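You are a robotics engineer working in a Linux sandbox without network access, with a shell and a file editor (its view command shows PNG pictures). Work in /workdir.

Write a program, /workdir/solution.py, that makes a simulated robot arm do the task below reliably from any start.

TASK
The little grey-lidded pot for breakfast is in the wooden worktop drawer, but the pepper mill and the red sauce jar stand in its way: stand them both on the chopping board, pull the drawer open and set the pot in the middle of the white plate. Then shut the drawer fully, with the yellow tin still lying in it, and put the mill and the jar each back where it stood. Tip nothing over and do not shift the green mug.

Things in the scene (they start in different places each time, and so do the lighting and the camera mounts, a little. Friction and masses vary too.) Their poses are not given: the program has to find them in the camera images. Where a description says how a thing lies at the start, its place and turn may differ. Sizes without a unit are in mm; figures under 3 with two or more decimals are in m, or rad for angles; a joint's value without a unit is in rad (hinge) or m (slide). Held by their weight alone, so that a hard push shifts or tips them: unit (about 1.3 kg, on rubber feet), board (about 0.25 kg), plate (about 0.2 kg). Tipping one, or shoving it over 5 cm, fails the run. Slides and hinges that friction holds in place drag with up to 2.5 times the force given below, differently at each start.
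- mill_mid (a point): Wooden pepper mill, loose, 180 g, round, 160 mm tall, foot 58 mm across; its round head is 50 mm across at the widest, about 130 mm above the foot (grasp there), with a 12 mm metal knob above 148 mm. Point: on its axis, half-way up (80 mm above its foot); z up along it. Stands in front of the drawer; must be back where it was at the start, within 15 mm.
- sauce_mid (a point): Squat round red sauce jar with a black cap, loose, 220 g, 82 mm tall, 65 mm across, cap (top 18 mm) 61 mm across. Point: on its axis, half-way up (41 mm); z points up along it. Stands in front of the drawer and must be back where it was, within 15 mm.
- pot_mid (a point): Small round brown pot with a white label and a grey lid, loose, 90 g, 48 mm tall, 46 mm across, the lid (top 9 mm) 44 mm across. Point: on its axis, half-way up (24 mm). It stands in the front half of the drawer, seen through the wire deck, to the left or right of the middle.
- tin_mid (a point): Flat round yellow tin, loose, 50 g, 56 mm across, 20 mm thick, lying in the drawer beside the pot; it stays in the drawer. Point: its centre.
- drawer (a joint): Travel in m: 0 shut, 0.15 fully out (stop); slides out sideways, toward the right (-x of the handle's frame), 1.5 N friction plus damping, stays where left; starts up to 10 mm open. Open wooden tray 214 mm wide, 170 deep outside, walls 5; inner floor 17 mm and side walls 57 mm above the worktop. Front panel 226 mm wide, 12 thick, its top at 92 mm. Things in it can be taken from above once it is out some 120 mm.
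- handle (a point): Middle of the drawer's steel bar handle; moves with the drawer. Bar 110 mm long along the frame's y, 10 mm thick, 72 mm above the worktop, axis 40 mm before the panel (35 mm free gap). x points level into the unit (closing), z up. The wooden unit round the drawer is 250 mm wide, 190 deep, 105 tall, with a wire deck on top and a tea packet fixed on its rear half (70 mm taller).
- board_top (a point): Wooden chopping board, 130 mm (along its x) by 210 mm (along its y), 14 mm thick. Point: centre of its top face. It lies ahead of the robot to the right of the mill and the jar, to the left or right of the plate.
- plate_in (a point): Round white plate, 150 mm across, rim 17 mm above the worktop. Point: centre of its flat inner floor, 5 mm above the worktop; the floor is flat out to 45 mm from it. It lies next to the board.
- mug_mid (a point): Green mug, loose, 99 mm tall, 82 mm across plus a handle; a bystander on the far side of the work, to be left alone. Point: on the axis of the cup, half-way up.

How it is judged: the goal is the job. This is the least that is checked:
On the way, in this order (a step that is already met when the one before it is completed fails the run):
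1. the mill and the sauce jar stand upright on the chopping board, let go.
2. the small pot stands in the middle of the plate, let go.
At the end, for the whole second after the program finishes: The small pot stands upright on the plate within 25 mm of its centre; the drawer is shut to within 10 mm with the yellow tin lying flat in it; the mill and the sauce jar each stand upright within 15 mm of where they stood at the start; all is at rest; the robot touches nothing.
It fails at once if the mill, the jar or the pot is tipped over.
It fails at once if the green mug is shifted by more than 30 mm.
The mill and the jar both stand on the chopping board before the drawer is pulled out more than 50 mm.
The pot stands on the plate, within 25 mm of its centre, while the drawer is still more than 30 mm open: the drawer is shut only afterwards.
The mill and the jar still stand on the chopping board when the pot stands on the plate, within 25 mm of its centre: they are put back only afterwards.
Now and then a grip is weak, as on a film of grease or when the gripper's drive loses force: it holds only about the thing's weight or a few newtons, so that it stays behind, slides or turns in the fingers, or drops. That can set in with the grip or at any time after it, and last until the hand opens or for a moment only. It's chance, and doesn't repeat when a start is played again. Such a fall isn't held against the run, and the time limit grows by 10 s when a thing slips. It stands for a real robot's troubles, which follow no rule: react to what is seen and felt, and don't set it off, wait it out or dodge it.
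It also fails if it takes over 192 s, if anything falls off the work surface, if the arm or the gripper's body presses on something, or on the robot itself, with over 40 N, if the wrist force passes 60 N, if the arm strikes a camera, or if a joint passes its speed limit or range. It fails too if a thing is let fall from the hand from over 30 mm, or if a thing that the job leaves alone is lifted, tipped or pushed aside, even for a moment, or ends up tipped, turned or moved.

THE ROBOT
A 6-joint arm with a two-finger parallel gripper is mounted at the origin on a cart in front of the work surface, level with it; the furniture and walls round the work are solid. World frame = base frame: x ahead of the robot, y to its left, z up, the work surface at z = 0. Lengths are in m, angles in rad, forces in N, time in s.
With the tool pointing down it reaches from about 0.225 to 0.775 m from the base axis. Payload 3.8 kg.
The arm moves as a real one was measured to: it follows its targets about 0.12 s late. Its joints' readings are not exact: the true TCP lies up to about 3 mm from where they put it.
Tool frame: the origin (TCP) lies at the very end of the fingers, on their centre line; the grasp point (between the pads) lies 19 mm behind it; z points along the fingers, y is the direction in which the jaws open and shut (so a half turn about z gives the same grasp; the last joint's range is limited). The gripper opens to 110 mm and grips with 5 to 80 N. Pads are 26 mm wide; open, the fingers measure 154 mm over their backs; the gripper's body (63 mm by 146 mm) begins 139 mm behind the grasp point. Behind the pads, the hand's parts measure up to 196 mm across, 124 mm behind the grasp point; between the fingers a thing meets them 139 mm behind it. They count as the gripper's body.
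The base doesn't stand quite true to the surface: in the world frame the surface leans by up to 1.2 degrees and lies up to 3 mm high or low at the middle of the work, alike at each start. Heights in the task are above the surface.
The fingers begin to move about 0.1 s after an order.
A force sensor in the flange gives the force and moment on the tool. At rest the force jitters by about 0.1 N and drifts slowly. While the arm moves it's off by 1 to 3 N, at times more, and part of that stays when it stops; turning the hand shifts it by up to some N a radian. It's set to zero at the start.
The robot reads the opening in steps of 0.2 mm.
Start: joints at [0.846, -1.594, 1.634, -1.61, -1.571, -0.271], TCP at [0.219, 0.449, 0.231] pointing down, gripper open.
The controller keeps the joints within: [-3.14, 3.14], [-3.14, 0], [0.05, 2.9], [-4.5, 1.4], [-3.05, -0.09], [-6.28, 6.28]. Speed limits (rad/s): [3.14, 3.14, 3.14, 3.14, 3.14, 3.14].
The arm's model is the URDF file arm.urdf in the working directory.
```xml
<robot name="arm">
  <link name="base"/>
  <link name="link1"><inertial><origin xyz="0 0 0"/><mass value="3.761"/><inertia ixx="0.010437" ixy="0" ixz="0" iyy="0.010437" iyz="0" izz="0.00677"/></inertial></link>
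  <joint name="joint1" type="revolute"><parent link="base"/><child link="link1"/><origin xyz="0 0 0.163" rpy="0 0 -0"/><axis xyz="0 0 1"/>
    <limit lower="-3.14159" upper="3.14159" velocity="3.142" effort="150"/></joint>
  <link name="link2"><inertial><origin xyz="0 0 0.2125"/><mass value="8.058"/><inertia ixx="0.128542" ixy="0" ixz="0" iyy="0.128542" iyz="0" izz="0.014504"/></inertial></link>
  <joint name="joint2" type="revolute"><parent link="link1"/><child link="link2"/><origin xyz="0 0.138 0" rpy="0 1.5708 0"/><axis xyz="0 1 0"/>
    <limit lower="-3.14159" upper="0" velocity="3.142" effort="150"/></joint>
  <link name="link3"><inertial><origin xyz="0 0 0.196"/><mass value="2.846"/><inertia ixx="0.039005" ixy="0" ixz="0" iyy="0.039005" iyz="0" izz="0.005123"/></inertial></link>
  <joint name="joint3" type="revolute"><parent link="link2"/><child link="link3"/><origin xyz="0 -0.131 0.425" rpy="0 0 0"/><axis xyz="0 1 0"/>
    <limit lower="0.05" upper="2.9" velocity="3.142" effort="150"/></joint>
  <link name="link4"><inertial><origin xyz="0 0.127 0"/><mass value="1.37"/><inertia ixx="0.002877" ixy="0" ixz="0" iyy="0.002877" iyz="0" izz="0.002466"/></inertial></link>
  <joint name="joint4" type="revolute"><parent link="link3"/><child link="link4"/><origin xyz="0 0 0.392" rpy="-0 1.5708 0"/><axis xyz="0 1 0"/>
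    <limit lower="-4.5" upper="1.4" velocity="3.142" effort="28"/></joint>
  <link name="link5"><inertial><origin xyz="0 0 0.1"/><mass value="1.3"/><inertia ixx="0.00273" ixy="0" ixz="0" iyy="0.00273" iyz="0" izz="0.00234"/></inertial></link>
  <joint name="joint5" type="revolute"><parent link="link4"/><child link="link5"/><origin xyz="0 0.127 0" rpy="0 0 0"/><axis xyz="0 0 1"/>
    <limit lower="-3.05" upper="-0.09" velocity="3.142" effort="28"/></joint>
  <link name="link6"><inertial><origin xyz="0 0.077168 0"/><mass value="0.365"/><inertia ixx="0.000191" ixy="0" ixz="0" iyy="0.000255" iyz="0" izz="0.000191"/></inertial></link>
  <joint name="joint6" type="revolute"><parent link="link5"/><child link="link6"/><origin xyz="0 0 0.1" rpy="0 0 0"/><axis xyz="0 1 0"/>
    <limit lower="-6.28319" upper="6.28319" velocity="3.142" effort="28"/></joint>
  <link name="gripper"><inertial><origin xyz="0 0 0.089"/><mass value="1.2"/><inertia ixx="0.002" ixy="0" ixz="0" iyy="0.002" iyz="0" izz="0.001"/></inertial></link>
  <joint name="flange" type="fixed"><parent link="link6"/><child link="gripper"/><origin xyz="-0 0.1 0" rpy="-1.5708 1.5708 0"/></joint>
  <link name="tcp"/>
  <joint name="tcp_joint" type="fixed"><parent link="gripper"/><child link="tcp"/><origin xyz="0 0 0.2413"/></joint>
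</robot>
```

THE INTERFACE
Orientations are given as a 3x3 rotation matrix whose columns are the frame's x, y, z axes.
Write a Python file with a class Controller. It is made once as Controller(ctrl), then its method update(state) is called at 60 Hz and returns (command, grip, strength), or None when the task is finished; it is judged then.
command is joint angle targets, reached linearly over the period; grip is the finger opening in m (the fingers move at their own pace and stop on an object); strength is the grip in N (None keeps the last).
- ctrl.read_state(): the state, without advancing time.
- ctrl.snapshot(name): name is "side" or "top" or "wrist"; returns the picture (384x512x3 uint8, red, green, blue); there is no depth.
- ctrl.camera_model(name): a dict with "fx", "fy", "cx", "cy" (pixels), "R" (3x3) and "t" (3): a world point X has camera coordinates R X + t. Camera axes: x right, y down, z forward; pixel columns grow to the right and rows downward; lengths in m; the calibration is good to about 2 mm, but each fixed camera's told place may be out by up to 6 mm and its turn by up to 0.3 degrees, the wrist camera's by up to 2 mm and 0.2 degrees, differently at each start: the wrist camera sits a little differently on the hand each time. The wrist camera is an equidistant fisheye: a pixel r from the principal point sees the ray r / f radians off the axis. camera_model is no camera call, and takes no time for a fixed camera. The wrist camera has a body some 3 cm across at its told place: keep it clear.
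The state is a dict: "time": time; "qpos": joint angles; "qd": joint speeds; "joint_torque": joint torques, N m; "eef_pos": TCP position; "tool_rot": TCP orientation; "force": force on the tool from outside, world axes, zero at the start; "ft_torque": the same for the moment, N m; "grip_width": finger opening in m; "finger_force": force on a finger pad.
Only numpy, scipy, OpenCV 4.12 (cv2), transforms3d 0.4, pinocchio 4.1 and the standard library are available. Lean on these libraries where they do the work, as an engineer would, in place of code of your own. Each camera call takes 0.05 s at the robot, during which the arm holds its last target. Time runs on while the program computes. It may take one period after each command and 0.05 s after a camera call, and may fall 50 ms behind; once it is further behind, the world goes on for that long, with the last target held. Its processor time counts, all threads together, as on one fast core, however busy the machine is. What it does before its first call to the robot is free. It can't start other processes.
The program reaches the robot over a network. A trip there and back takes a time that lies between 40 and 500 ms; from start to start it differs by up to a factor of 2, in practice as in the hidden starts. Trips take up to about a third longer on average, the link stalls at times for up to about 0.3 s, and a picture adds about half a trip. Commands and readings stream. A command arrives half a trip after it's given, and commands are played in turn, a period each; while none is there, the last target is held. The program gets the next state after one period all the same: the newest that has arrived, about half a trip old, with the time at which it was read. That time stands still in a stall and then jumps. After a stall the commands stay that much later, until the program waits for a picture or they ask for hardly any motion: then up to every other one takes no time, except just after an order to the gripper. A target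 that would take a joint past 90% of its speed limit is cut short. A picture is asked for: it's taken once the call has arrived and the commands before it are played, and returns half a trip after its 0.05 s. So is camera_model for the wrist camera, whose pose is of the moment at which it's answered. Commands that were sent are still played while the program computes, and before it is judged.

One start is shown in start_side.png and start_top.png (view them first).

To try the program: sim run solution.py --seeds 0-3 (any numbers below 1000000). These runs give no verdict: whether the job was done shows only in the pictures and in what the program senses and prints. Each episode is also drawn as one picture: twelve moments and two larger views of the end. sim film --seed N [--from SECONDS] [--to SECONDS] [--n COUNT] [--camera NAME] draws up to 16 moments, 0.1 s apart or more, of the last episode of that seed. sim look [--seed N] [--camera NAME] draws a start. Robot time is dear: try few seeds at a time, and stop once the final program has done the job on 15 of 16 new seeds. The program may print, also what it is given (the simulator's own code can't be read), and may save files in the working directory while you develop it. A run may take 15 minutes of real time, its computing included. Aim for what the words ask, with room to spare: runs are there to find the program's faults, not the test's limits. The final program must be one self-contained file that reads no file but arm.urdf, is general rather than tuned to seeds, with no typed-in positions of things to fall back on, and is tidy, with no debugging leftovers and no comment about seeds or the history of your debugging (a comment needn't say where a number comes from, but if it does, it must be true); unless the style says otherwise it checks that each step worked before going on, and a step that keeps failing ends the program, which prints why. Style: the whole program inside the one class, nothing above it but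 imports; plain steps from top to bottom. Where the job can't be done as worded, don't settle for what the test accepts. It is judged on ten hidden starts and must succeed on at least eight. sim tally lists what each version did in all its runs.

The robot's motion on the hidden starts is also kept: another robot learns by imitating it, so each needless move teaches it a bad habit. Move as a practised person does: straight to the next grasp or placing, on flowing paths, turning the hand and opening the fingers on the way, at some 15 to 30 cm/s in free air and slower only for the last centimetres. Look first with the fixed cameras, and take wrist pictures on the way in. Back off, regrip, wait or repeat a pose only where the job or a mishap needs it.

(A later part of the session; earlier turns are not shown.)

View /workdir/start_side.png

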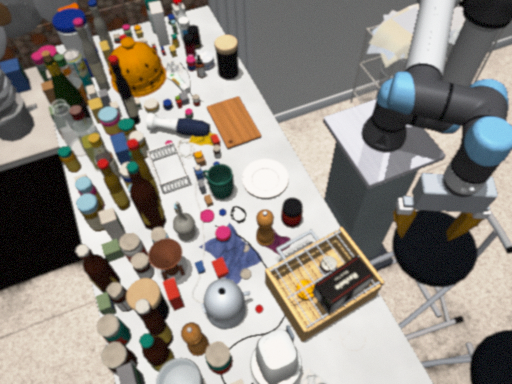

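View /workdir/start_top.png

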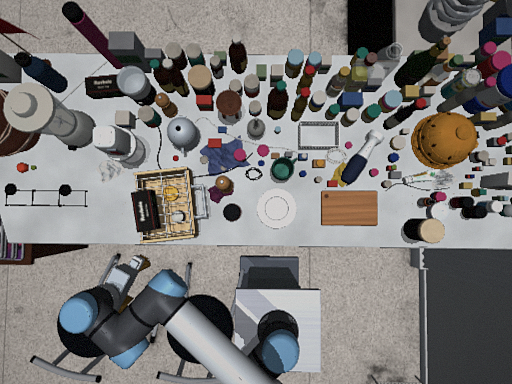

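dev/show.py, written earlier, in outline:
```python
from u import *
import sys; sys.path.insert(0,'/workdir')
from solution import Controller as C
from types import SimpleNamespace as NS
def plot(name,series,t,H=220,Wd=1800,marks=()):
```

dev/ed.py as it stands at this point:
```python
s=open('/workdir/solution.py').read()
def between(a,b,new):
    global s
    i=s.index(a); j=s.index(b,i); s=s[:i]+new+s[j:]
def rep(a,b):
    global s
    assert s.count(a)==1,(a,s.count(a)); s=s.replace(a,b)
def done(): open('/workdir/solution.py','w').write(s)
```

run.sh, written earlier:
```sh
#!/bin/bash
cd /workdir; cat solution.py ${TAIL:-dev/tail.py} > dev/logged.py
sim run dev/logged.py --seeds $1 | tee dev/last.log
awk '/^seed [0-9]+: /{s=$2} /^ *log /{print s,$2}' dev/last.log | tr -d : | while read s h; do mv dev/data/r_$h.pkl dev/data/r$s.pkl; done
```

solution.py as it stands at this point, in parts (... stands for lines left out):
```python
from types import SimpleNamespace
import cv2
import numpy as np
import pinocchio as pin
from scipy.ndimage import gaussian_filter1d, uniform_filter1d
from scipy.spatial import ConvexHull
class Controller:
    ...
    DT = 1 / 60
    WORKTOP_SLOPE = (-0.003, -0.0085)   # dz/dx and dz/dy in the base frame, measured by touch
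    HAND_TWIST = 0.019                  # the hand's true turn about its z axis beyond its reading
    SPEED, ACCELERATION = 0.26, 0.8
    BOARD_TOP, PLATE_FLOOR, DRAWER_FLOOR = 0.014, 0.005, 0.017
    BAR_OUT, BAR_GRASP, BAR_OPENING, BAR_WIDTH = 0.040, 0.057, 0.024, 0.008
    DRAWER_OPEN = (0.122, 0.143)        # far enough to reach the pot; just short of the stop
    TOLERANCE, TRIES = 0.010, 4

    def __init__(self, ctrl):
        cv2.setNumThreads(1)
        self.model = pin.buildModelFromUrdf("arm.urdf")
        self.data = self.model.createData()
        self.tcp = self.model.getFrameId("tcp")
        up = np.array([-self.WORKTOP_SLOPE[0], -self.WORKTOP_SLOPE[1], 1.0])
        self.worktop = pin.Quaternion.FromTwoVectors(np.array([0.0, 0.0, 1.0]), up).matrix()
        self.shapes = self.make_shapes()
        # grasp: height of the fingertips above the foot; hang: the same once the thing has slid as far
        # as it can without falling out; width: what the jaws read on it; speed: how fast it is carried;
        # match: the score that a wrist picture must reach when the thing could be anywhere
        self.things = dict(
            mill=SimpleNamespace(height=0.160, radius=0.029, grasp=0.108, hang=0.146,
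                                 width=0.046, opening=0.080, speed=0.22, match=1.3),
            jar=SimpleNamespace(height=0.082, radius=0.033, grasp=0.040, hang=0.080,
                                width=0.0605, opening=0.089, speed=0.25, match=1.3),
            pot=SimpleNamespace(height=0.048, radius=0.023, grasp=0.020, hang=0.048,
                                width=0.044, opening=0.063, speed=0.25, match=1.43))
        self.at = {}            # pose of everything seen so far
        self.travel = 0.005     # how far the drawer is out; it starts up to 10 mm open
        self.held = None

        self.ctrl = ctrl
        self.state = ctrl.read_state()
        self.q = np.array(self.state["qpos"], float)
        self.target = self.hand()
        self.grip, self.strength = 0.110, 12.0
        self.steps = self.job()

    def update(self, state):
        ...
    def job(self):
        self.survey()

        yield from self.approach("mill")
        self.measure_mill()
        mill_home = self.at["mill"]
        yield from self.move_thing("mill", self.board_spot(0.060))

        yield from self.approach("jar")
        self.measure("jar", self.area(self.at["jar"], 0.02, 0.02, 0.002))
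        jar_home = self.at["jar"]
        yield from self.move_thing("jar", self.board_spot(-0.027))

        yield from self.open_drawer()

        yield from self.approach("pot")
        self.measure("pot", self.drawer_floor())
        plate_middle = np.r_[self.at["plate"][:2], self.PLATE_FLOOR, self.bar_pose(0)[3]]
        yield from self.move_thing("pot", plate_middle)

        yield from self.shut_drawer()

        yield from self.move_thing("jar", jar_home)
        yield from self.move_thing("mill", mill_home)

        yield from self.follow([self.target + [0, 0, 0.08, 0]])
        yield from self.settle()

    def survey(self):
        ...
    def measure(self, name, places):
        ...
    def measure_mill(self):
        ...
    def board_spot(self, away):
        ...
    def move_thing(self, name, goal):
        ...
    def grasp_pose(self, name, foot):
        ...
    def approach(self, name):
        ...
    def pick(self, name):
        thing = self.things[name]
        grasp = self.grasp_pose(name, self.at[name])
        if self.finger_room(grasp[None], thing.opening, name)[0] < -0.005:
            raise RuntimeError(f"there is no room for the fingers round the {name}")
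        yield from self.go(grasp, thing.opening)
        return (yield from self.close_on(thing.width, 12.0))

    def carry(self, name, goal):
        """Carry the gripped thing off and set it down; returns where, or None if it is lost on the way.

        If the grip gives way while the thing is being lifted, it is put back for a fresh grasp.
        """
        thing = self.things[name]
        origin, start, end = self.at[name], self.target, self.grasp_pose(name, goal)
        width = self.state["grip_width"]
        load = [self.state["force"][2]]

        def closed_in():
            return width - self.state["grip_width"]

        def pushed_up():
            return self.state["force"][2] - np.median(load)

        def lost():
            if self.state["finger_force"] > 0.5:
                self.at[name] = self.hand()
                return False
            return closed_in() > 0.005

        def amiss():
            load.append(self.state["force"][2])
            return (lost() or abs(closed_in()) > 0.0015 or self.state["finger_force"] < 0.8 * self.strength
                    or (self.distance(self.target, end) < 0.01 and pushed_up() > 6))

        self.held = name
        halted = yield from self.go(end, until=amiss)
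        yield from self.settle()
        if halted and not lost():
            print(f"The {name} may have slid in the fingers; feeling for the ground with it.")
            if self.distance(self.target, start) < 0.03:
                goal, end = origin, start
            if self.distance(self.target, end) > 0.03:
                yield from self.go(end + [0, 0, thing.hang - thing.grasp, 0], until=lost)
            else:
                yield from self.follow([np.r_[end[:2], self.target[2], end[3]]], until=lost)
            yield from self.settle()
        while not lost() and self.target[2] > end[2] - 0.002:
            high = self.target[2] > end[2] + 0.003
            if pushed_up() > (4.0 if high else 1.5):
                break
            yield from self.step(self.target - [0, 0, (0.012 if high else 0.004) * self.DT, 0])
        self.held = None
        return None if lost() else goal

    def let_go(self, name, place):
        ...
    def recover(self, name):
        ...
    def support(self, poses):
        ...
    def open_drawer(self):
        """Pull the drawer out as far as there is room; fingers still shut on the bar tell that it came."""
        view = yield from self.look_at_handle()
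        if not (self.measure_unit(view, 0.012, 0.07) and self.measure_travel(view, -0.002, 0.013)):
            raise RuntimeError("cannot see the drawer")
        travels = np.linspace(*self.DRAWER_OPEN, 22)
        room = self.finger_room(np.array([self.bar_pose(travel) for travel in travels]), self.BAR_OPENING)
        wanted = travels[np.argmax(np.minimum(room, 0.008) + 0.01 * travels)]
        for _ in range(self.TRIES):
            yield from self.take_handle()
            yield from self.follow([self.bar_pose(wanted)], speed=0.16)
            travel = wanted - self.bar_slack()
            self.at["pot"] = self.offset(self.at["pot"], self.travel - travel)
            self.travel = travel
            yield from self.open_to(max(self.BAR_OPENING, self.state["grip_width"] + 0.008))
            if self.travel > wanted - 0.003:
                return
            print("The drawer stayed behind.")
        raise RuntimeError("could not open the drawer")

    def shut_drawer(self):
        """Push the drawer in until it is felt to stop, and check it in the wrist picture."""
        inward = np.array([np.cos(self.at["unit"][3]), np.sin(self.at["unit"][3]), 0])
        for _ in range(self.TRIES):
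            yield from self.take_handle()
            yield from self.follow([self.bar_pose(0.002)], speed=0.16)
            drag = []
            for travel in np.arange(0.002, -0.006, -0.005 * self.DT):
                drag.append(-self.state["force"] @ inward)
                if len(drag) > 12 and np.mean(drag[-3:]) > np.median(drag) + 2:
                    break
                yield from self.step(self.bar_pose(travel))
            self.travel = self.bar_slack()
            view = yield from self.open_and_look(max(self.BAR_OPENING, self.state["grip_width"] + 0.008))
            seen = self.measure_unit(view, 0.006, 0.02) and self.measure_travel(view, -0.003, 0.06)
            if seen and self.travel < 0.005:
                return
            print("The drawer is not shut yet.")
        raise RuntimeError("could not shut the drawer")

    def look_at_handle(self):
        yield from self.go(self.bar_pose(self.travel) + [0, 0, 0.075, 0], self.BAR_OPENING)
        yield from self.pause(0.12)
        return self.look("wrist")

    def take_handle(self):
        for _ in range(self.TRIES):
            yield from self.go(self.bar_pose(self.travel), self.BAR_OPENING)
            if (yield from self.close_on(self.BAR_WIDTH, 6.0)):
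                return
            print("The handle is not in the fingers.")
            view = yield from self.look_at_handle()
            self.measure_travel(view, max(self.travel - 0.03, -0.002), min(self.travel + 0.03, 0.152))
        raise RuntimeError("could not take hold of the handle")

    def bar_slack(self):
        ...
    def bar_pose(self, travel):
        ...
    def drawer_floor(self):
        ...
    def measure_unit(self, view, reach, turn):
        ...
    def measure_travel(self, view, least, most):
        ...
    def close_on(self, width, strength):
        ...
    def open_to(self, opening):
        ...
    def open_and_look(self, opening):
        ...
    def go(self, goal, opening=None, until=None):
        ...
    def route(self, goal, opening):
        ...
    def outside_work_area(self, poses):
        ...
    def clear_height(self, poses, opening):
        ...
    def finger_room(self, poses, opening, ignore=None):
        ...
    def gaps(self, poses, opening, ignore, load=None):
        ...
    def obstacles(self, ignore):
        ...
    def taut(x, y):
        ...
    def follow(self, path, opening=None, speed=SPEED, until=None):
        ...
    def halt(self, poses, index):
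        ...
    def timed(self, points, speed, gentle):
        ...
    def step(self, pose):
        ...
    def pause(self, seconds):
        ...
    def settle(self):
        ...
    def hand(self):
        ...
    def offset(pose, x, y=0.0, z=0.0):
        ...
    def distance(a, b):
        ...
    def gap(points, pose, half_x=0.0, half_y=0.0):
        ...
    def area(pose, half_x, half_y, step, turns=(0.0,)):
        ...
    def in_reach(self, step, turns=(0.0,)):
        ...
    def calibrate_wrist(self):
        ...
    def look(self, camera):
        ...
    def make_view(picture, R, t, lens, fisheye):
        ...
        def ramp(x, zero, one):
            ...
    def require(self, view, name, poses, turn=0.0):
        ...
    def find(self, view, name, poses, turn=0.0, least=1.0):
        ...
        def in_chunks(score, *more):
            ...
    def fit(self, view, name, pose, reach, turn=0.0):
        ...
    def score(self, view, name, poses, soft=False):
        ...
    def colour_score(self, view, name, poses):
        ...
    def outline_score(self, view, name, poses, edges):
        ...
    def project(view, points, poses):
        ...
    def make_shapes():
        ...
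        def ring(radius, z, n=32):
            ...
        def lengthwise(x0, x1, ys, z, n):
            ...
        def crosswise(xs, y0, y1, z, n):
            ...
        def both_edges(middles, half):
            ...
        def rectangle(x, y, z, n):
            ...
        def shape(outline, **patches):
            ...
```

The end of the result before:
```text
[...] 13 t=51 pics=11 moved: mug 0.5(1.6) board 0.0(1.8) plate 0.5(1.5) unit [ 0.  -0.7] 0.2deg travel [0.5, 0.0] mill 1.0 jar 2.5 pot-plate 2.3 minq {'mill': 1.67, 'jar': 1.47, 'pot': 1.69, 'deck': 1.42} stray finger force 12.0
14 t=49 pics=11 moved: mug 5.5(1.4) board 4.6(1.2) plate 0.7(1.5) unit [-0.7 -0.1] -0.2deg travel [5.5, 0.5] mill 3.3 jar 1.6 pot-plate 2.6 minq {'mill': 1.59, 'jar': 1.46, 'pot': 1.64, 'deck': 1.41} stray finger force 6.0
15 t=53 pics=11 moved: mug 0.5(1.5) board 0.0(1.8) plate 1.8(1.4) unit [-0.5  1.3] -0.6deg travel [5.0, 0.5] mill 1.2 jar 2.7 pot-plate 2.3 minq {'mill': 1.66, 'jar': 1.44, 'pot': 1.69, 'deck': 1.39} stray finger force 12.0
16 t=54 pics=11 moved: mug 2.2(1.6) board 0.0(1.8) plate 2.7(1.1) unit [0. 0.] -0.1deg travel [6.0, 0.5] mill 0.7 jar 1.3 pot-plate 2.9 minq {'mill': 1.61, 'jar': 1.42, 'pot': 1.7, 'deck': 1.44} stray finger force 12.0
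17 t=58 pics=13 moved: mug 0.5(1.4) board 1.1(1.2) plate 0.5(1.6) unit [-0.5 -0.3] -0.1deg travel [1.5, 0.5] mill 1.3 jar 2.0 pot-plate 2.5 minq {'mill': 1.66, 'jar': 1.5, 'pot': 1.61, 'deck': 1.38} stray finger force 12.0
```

```bash
cd /workdir/dev; python3 - <<'E'
from show import *
for s in (15,17):
    r=get(s); print('seed',s)
    for i in range(1,len(r.N)):
        if 'halt' in r.N[i] and 'halt' not in r.N[i-1]:
            for k in range(i-8,i+30,2): print(f'  {r.t[k]:.2f} {r.N[k][11:]:32s} w {r.W[k]*1e3:.1f} ff {r.FF[k]:.1f}',r.F[k].round(1),r.P[k].round(3))
            print()
l=[]
for s in (12,14,16):
    r=get(s); l+=[cv2.resize(p['img'][130:260,110:410],None,fx=3,fy=3,interpolation=cv2.INTER_CUBIC) for p in (r.pics[0],r.pics[-2])]
save('t.png',tile(l,2))
r=get(12)
for i in range(len(r.N)):
    n=r.N[i]
    if r.FF[i]>.5 and ('carry' not in n and 'close_on' not in n and 'open_' not in n.split('/')[-1] and 'let_go' not in n and 'pause' not in n and 'drawer/follow' not in n and 'drawer/step' not in n): print(r.t[i],n,r.FF[i],r.W[i])
E
python3 show.py 17 20 42 >/dev/null
```

View /workdir/dev/t.png

View /workdir/dev/p.png

```text
seed 15
  27.40 carry/go/follow/step             w 43.8 ff 12.0 [-0.   0.9  1.1] [0.428 0.197 0.15  1.064]
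  27.44 carry/go/follow/step             w 43.8 ff 12.0 [-1.4  0.4  1.9] [0.428 0.191 0.15  1.003]
  27.47 carry/go/follow/step             w 43.8 ff 12.0 [-1.4  0.8 -1.6] [0.429 0.188 0.15  0.967]
  27.50 carry/go/follow/step             w 43.8 ff 12.0 [ 1.1  0.5 -1.6] [0.429 0.183 0.15  0.918]
  27.53 carry/go/follow/halt/step        w 44.0 ff 8.2 [ 0.7  0.5 -1.3] [0.43  0.178 0.149 0.869]
  27.57 carry/go/follow/halt/step        w 44.0 ff 7.2 [ 0.6  1.3 -1.5] [0.43  0.174 0.149 0.82 ]
  27.60 carry/go/follow/halt/step        w 44.0 ff 6.9 [ 0.3 -1.  -2.8] [0.43  0.169 0.148 0.771]
  27.63 carry/go/follow/halt/step        w 44.0 ff 6.9 [ 0.6 -0.4  0.4] [0.431 0.164 0.147 0.722]
  27.67 carry/go/follow/halt/step        w 43.1 ff 12.0 [ 0.1 -0.5  0. ] [0.431 0.16  0.146 0.674]
  27.69 carry/settle                     w 43.1 ff 12.0 [ 0.4  0.1 -0.7] [0.432 0.156 0.145 0.637]
  27.69 carry/settle                     w 43.1 ff 12.0 [ 0.4  0.1 -0.7] [0.432 0.156 0.145 0.637]
  27.69 carry/settle                     w 43.1 ff 12.0 [ 0.4  0.1 -0.7] [0.432 0.156 0.145 0.637]
  27.69 carry/settle                     w 43.1 ff 12.0 [ 0.4  0.1 -0.7] [0.432 0.156 0.145 0.637]
  27.82 carry/settle                     w 43.1 ff 12.0 [ 2.  -2.7  1. ] [0.433 0.139 0.147 0.464]
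  27.86 carry/settle                     w 43.1 ff 12.0 [ 1.3 -2.9 -0.2] [0.434 0.136 0.148 0.435]
  27.90 carry/settle                     w 43.1 ff 12.0 [ 1.8 -2.7 -0.1] [0.434 0.134 0.149 0.41 ]
  27.93 carry/settle                     w 43.1 ff 12.0 [ 1.4 -1.5 -0.2] [0.434 0.133 0.149 0.401]
  27.97 carry/settle                     w 43.1 ff 12.0 [ 0.8 -1.7 -0. ] [0.434 0.132 0.149 0.391]
  28.00 carry/settle                     w 43.1 ff 12.0 [ 1.1 -1.2 -0.3] [0.434 0.131 0.149 0.386]

seed 17
  23.62 carry/go/follow/step             w 43.8 ff 12.0 [-1.2 -0.2  0.6] [0.5   0.285 0.037 1.597]
  23.64 carry/go/follow/step             w 43.8 ff 12.0 [-1.1 -0.3  0.6] [0.5   0.285 0.037 1.597]
  23.68 carry/go/follow/step             w 43.8 ff 12.0 [-1.  -0.4  0.6] [0.5   0.285 0.037 1.597]
  23.72 carry/go/follow/step             w 43.8 ff 12.0 [-1.1 -0.1  0.6] [0.5   0.285 0.037 1.597]
  23.74 carry/go/follow/halt/step        w 43.8 ff 8.6 [-1.  -0.4  0.5] [0.5   0.285 0.037 1.597]
  23.78 carry/go/follow/halt/step        w 44.7 ff 3.9 [-1.1 -0.5  0.6] [0.5   0.285 0.037 1.597]
  23.81 carry/go/follow/halt/step        w 44.9 ff 3.5 [-1.1 -0.5  0.4] [0.5   0.285 0.037 1.597]
  23.85 carry/go/follow/halt/step        w 44.9 ff 3.3 [-0.9 -0.5  0. ] [0.5   0.285 0.037 1.597]
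  23.88 carry/go/follow/halt/step        w 44.9 ff 3.3 [-0.8 -0.4  0. ] [0.5   0.285 0.037 1.597]
  23.91 carry/settle                     w 44.9 ff 3.3 [-0.8 -0.4 -0.6] [0.5   0.285 0.038 1.597]
  23.94 carry/settle                     w 44.9 ff 3.3 [-0.9 -0.2 -1.3] [0.499 0.285 0.039 1.597]
  23.98 carry/settle                     w 44.7 ff 3.3 [-1.  -0.2 -0.8] [0.499 0.285 0.04  1.597]
  24.02 carry/settle                     w 44.7 ff 3.3 [-0.3  0.2 -0.1] [0.499 0.284 0.042 1.597]
  24.05 carry/settle                     w 44.4 ff 3.3 [-0.4 -0.6  0.3] [0.499 0.284 0.044 1.596]
  24.08 carry/settle                     w 44.4 ff 3.3 [-0.9 -0.3 -0.1] [0.499 0.284 0.046 1.596]
  24.11 carry/settle                     w 44.2 ff 3.3 [-1.2 -0.2  0.4] [0.499 0.284 0.047 1.596]
  24.14 carry/settle                     w 44.0 ff 3.3 [-0.3 -0.7  0.1] [0.499 0.284 0.048 1.596]
  24.17 carry/settle                     w 44.0 ff 3.3 [-0.9 -0.5 -0.3] [0.499 0.284 0.049 1.596]
  24.20 carry/follow/step                w 44.0 ff 3.3 [-0.5 -0.7 -0.1] [0.499 0.284 0.049 1.596]

  27.74 carry/go/follow/step             w 43.6 ff 12.0 [-0.8 -0.1  0.4] [0.5   0.285 0.037 1.597]
  27.78 carry/go/follow/step             w 43.6 ff 12.0 [-1.1 -0.2  0.3] [0.5   0.285 0.037 1.597]
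  27.82 carry/go/follow/step             w 43.6 ff 12.0 [-0.9 -0.1  0.2] [0.5   0.285 0.037 1.597]
  27.85 carry/go/follow/step             w 43.6 ff 12.0 [-0.9 -0.3  0.1] [0.5   0.285 0.037 1.597]
  27.88 carry/go/follow/halt/step        w 44.2 ff 6.4 [-0.7 -0.4 -0. ] [0.5   0.285 0.037 1.597]
  27.92 carry/go/follow/halt/step        w 44.9 ff 3.0 [-0.8 -0.3 -0. ] [0.5   0.285 0.037 1.597]
  27.95 carry/go/follow/halt/step        w 45.1 ff 2.7 [-0.5 -0.3  0. ] [0.5   0.285 0.037 1.597]
  27.98 carry/go/follow/halt/step        w 45.1 ff 2.6 [-0.7 -0.4 -0.5] [0.5   0.285 0.037 1.597]
  28.01 carry/go/follow/halt/step        w 45.1 ff 2.5 [-0.6 -0.4 -0.7] [0.5   0.285 0.037 1.597]
  28.05 carry/settle                     w 45.1 ff 2.5 [-1.  -0.8 -1.2] [0.499 0.285 0.039 1.597]
  28.07 carry/settle                     w 44.9 ff 2.5 [-1.  -0.2 -1.5] [0.499 0.285 0.04  1.597]
  28.11 carry/settle                     w 44.9 ff 2.5 [-1.4 -0.4 -0.6] [0.499 0.284 0.041 1.597]
  28.13 carry/settle                     w 44.9 ff 2.5 [-1.3  0.2 -0.8] [0.499 0.284 0.043 1.596]
  28.18 carry/settle                     w 44.7 ff 2.5 [-0.7 -0.3 -0.7] [0.499 0.284 0.046 1.596]
  28.22 carry/settle                     w 44.4 ff 2.5 [-0.9  0.1 -0.4] [0.499 0.284 0.047 1.596]
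  28.24 carry/settle                     w 44.4 ff 2.5 [-0.4 -0.1 -0.2] [0.499 0.284 0.048 1.596]
  28.28 carry/settle                     w 44.2 ff 2.5 [-1.2 -0.4 -0. ] [0.499 0.284 0.049 1.596]
  28.32 carry/follow/step                w 44.2 ff 2.5 [-1.2 -0.7 -0.3] [0.499 0.284 0.049 1.596]
  28.35 carry/follow/step                w 44.2 ff 2.5 [-1.2 -0.2 -0.1] [0.499 0.284 0.049 1.596]

8.3417 approach/go/follow/step 1.2547787589163937 0.047740000000000005
16.0083 open_drawer/look_at_handle/go/follow/step 1.2667583360143908 0.06292
28.9583 shut_drawer/take_handle/go/follow/step 1.3617643900215626 0.04532
33.6667 move_thing/pick/go/follow/step 6.00331574678421 0.00814
41.4 move_thing/pick/go/follow/step 11.997964152651548 0.061380000000000004
49.1083 follow/step 11.98439177651295 0.046200000000000005
```

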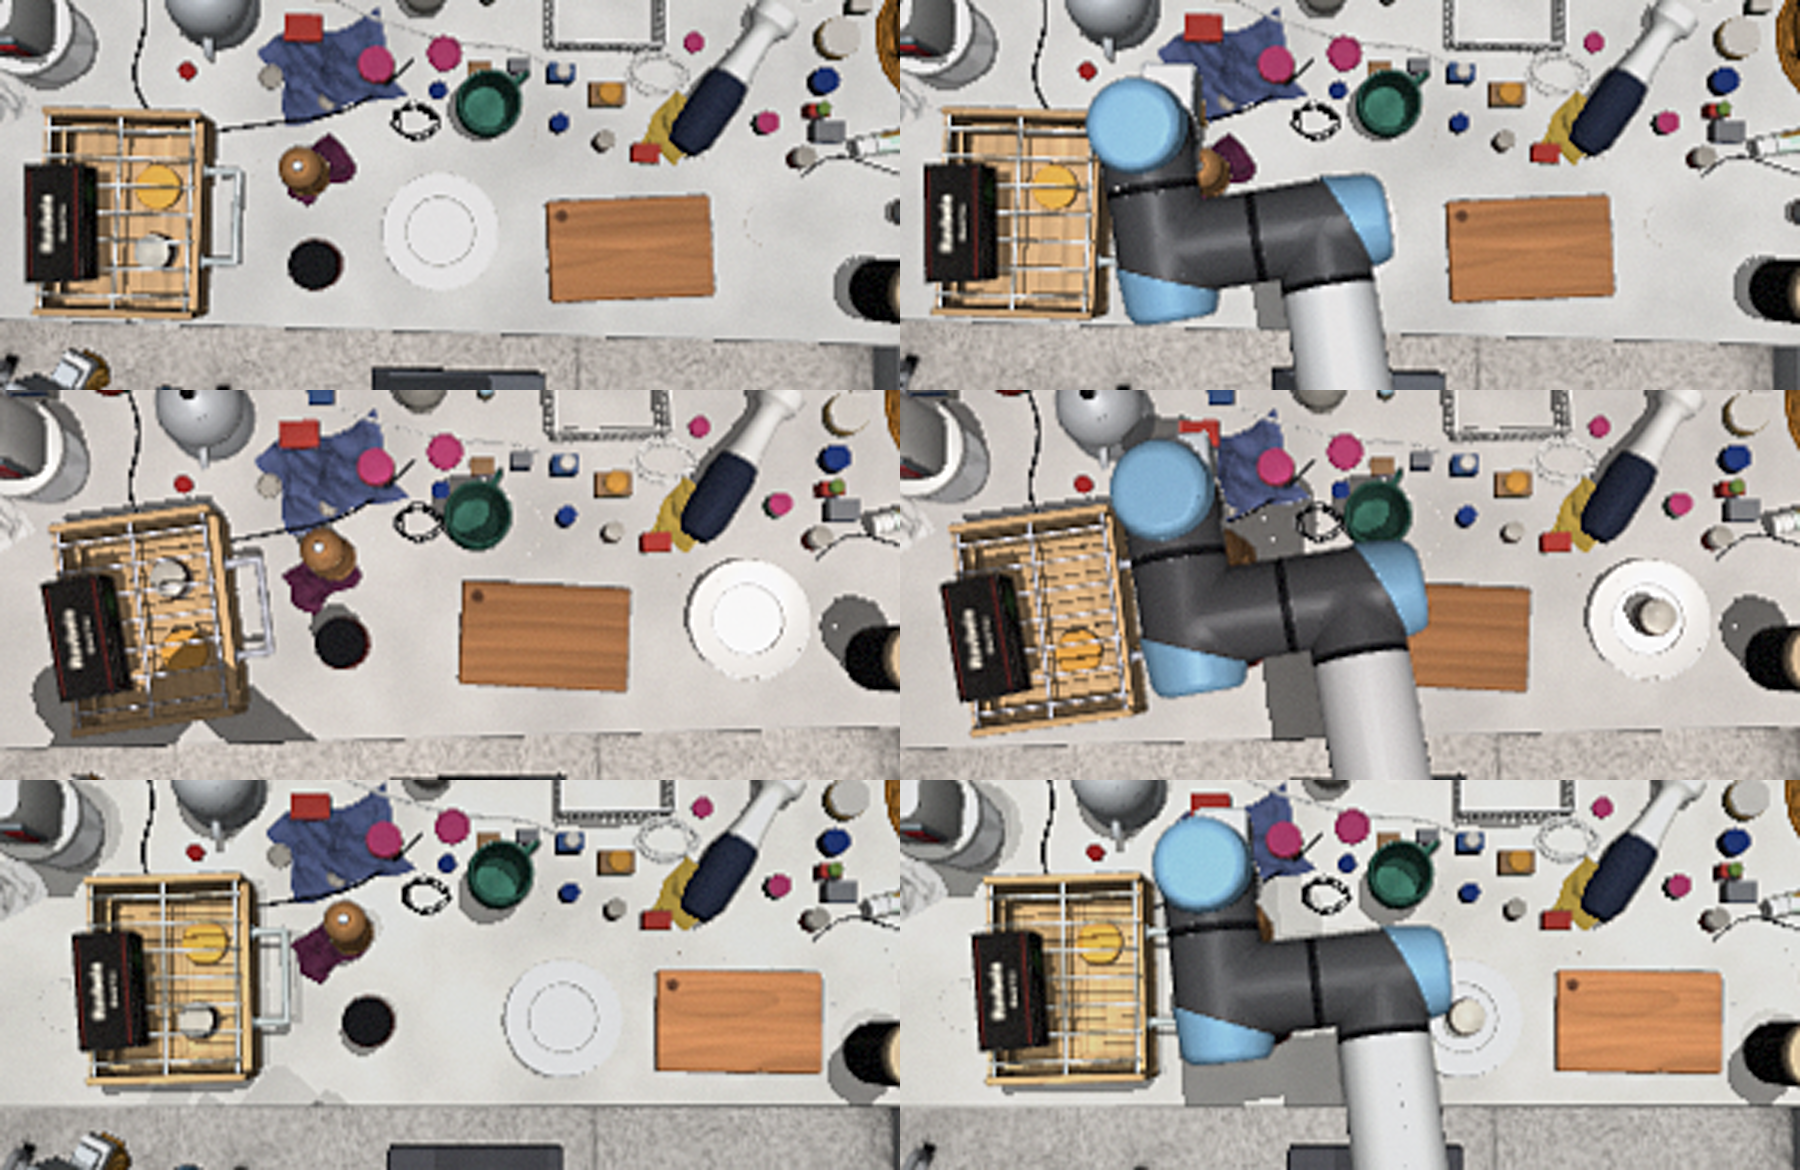

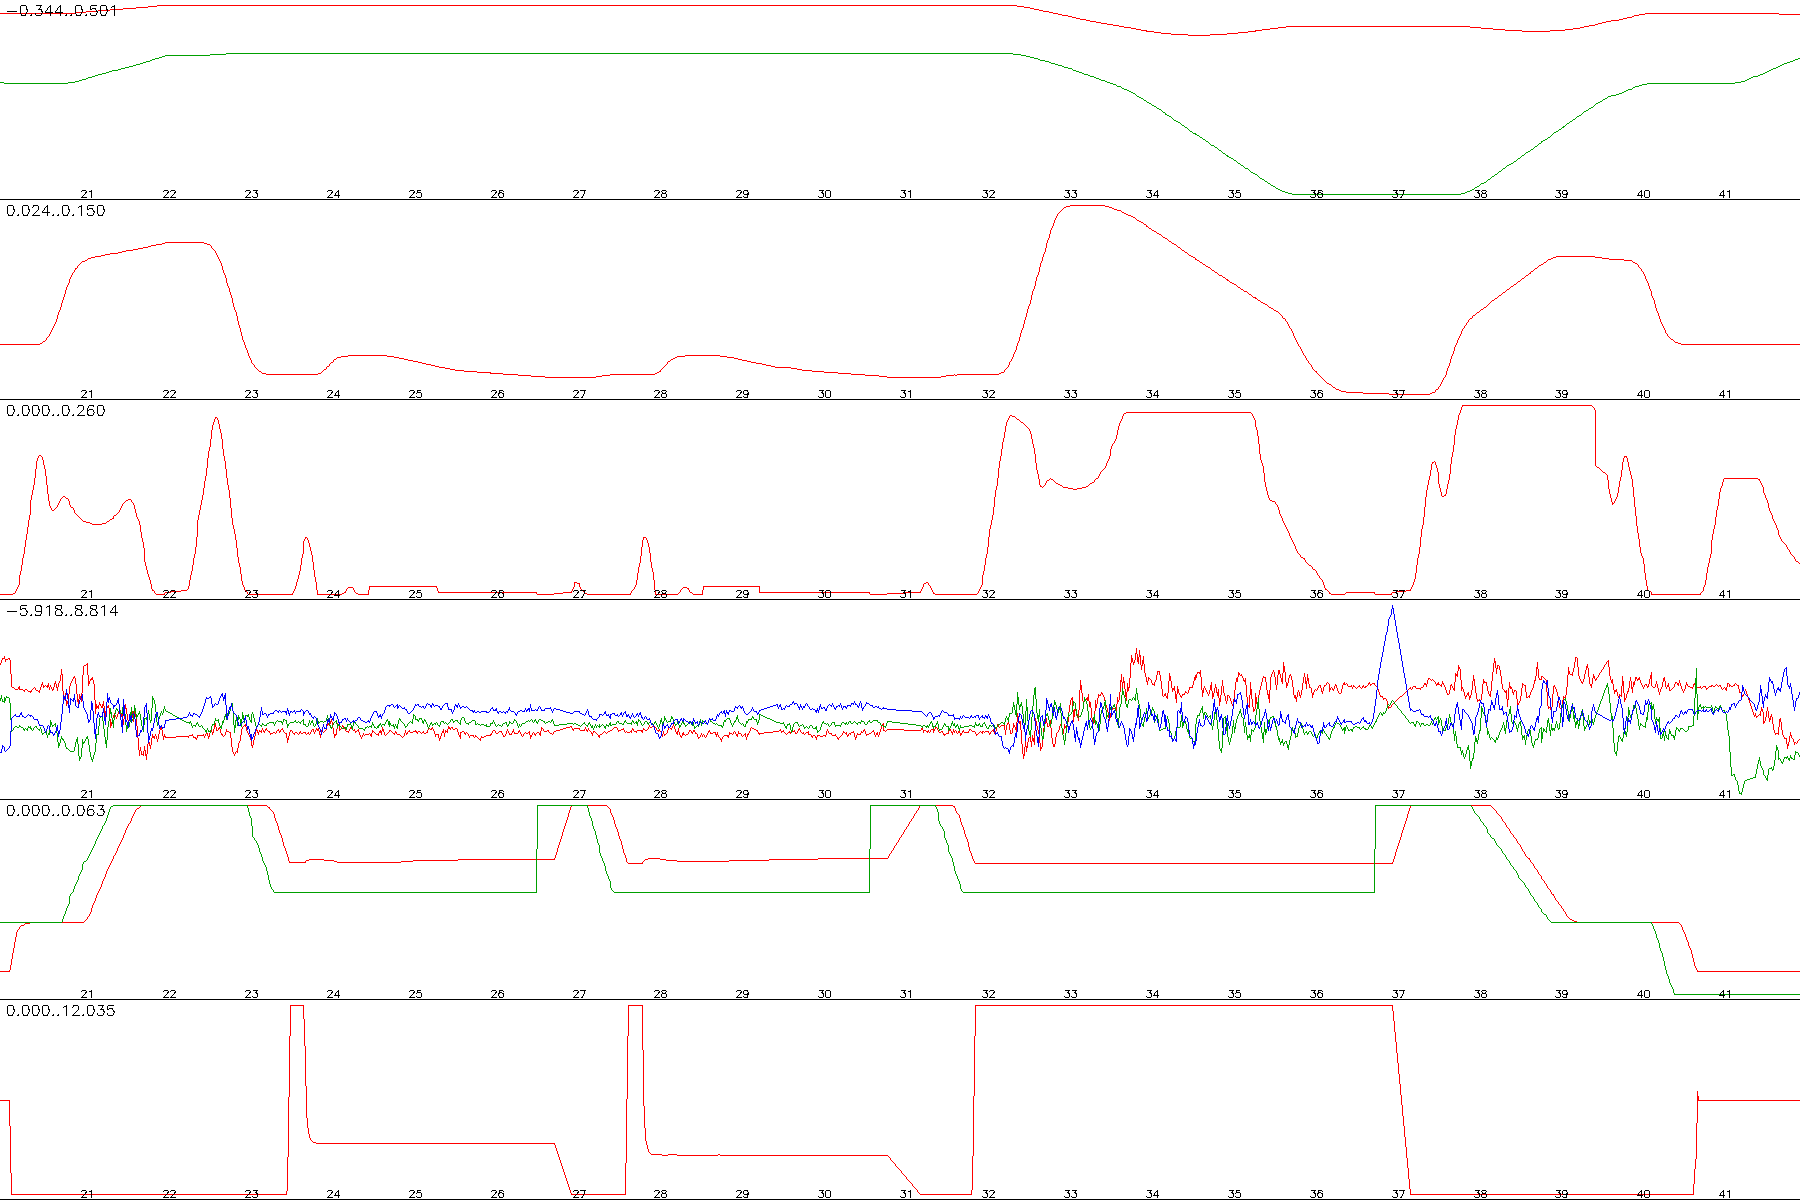

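```bash
cd /workdir/dev; python3 - <<'E'
from ed import *
rep("TOLERANCE, TRIES = 0.010, 4","GRIP_FORCE, BAR_FORCE = 12.0, 6.0\n    TOLERANCE, TRIES = 0.010, 6")
rep("self.strength = 0.110, 12.0","self.strength = 0.110, self.GRIP_FORCE")
rep("close_on(thing.width, 12.0)","close_on(thing.width, self.GRIP_FORCE)")
rep("close_on(self.BAR_WIDTH, 6.0)","close_on(self.BAR_WIDTH, self.BAR_FORCE)")
rep('''            return (lost() or abs(closed_in()) > 0.0015 or self.state["finger_force"] < 0.8 * self.strength
                    or (self.distance(self.target, end) < 0.01 and pushed_up() > 6))
''','''            slipping = lost() or abs(closed_in()) > 0.0015 or self.state["finger_force"] < 0.8 * self.GRIP_FORCE
            if slipping:
                self.strength = 3 * self.GRIP_FORCE
            return slipping or (self.distance(self.target, end) < 0.01 and pushed_up() > 6)
''')
rep('''            yield from self.settle()
        while not lost()''','''            yield from self.settle()
        self.strength = self.GRIP_FORCE
        while not lost()''')
between('''            yield from self.take_handle()
            yield from self.follow([self.bar_pose(wanted)]''','''            self.at["pot"] = self.offset''','''            yield from self.slide_drawer(wanted)
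            travel = self.distance(self.target, self.bar_pose(0)) - self.bar_slack()
''')
between('''            yield from self.take_handle()
            yield from self.follow([self.bar_pose(0.002)]''','''            view = yield from self.open_and_look(max''','''            if (yield from self.slide_drawer(0.002)):
                drag = []
                for travel in np.arange(0.002, -0.006, -0.005 * self.DT):
                    drag.append(-self.state["force"] @ inward)
                    if len(drag) > 12 and np.mean(drag[-3:]) > np.median(drag) + 2:
                        break
                    yield from self.step(self.bar_pose(travel))
            self.travel = (self.bar_pose(0) - self.target)[:3] @ inward + self.bar_slack()
''')
rep('''            seen = self.measure_unit(view, 0.006, 0.02) and self.measure_travel(view, -0.003, 0.06)
            if seen and self.travel < 0.005:
                return
''','''            if self.travel < 0.01:
                seen = self.measure_unit(view, 0.006, 0.02) and self.measure_travel(view, -0.003, 0.03)
                if seen and self.travel < 0.004:
                    return
''')
rep('''    def look_at_handle(self):''','''    def slide_drawer(self, travel):
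        """Take the handle and move the drawer; False, and stop, if it forces the fingers apart."""
        yield from self.take_handle()
        if (yield from self.follow([self.bar_pose(travel)], speed=0.16, until=lambda: self.bar_slack() > 0.002)):
            yield from self.settle()
            return False
        return True

    def look_at_handle(self):''')
done()
E
cat tail.py > tail_fault.py; cat >> tail_fault.py <<'E'

_Logged = Controller
class Controller(_Logged):
    """Dev only: let the fingers part during the first pull and the first push."""
    def __init__(s, ctrl):
        s._n=0; s._k=-999; super().__init__(ctrl)
    def take_handle(s):
        yield from super().take_handle(); s._n+=1; s._k=0
    def update(s,st):
        r=super().update(st); s._k+=1
        if r and s._n in (1,3) and s._k>20 and s.grip==0: return r[0],min(.008+(s._k-20)*.001,.03),r[2]
        return r
E
cd ..; TAIL=dev/tail_fault.py dev/run.sh 18; cd dev; python3 show.py 18 15 48; OPENBLAS_NUM_THREADS=1 python3 chk.py 18
```

View /workdir/dev/p.png

```text
seed 18: ran (69.34 s, 0.42 s of it while the program computed)
  peaks (forces smoothed over 0.04 s; joint_speed as a share of its limit): {'wrist_N': 8.19, 'joint_speed': 0.58}
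  printed:
    The drawer stayed behind.
    The handle is not in the fingers.
    The drawer stayed behind.
    The drawer stayed behind.
    The handle is not in the fingers.
    The drawer stayed behind.
    Done.
    log 95444d
seed 18 drawn, picture: /workdir/pics/film_46_18.png
1 run
0.2 lag 0.0 | unit 455.6 346.0 0 88.6 q1.295 | board 413.0 -280.1 0 -3.4 q1.824 | mug 593.0 4.5 0 0.0 q1.720 | plate 456.5 -3.0 0 0.0 q1.543 | pot 412.2 413.1 17 88.6 q1.321 | mill 508.3 208.2 0 88.6 q1.376 | jar 399.4 216.8 0 88.6 q1.691
3.0 lag 0.3 | mill 509.1 202.4 0 88.6 q1.763
8.7 lag 0.0 | mill 405.3 -344.1 14 88.6 q1.548
12.0 lag 0.3 | jar 398.5 218.1 0 88.6 q1.643
17.4 lag 0.0 | jar 415.9 -260.9 14 88.6 q1.463
20.9 lag 0.1 | deck 452.8 345.8 0 88.4 q1.433 | drawer 452.5 335.8 0 88.4 q0.010
26.7 lag 0.1 | drawer 450.2 253.3 0 88.4 q0.093
33.6 lag 0.1 | drawer 449.2 216.3 0 88.4 q0.130
38.9 lag 0.1 | pot 412.0 281.0 17 88.4 q1.738
44.2 lag 0.0 | pot 457.8 -10.0 5 -1.6 q1.706
49.0 lag 0.0 | deck 454.6 346.0 0 89.0 q1.411 | drawer 454.6 345.5 0 89.0 q0.001
57.2 lag 0.0 | jar 399.2 215.8 0 88.6 q1.509
66.0 lag 0.0 | mill 511.1 201.4 0 88.6 q1.716
67.7 lag 0.0
67.9 lag 0.0
cpu [(np.float64(0.0), np.float64(0.581)), (np.float64(2.6), np.float64(0.042)), (np.float64(4.4), np.float64(0.02)), (np.float64(8.6), np.float64(0.061)), (np.float64(11.8), np.float64(0.041)), (np.float64(13.5), np.float64(0.036)), (np.float64(17.2), np.float64(0.067)), (np.float64(20.8), np.float64(0.068)), (np.float64(26.5), np.float64(0.034)), (np.float64(33.4), np.float64(0.021)), (np.float64(38.7), np.float64(0.042)), (np.float64(40.2), np.float64(0.018)), (np.float64(43.8), np.float64(0.044)), (np.float64(48.8), np.float64(0.063)), (np.float64(57.0), np.float64(0.053)), (np.float64(65.7), np.float64(0.055))]
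18 t=68 pics=13 moved: mug 0.5(1.7) board 0.0(1.8) plate 17.2(0.9) unit [1.8 0.2] 0.6deg travel [10.0, 92.6, 129.6, 0.5] mill 2.2 jar 2.4 pot-plate 2.6 minq {'mill': 1.55, 'jar': 1.46, 'pot': 1.71, 'deck': 1.41} stray finger force 12.0
```

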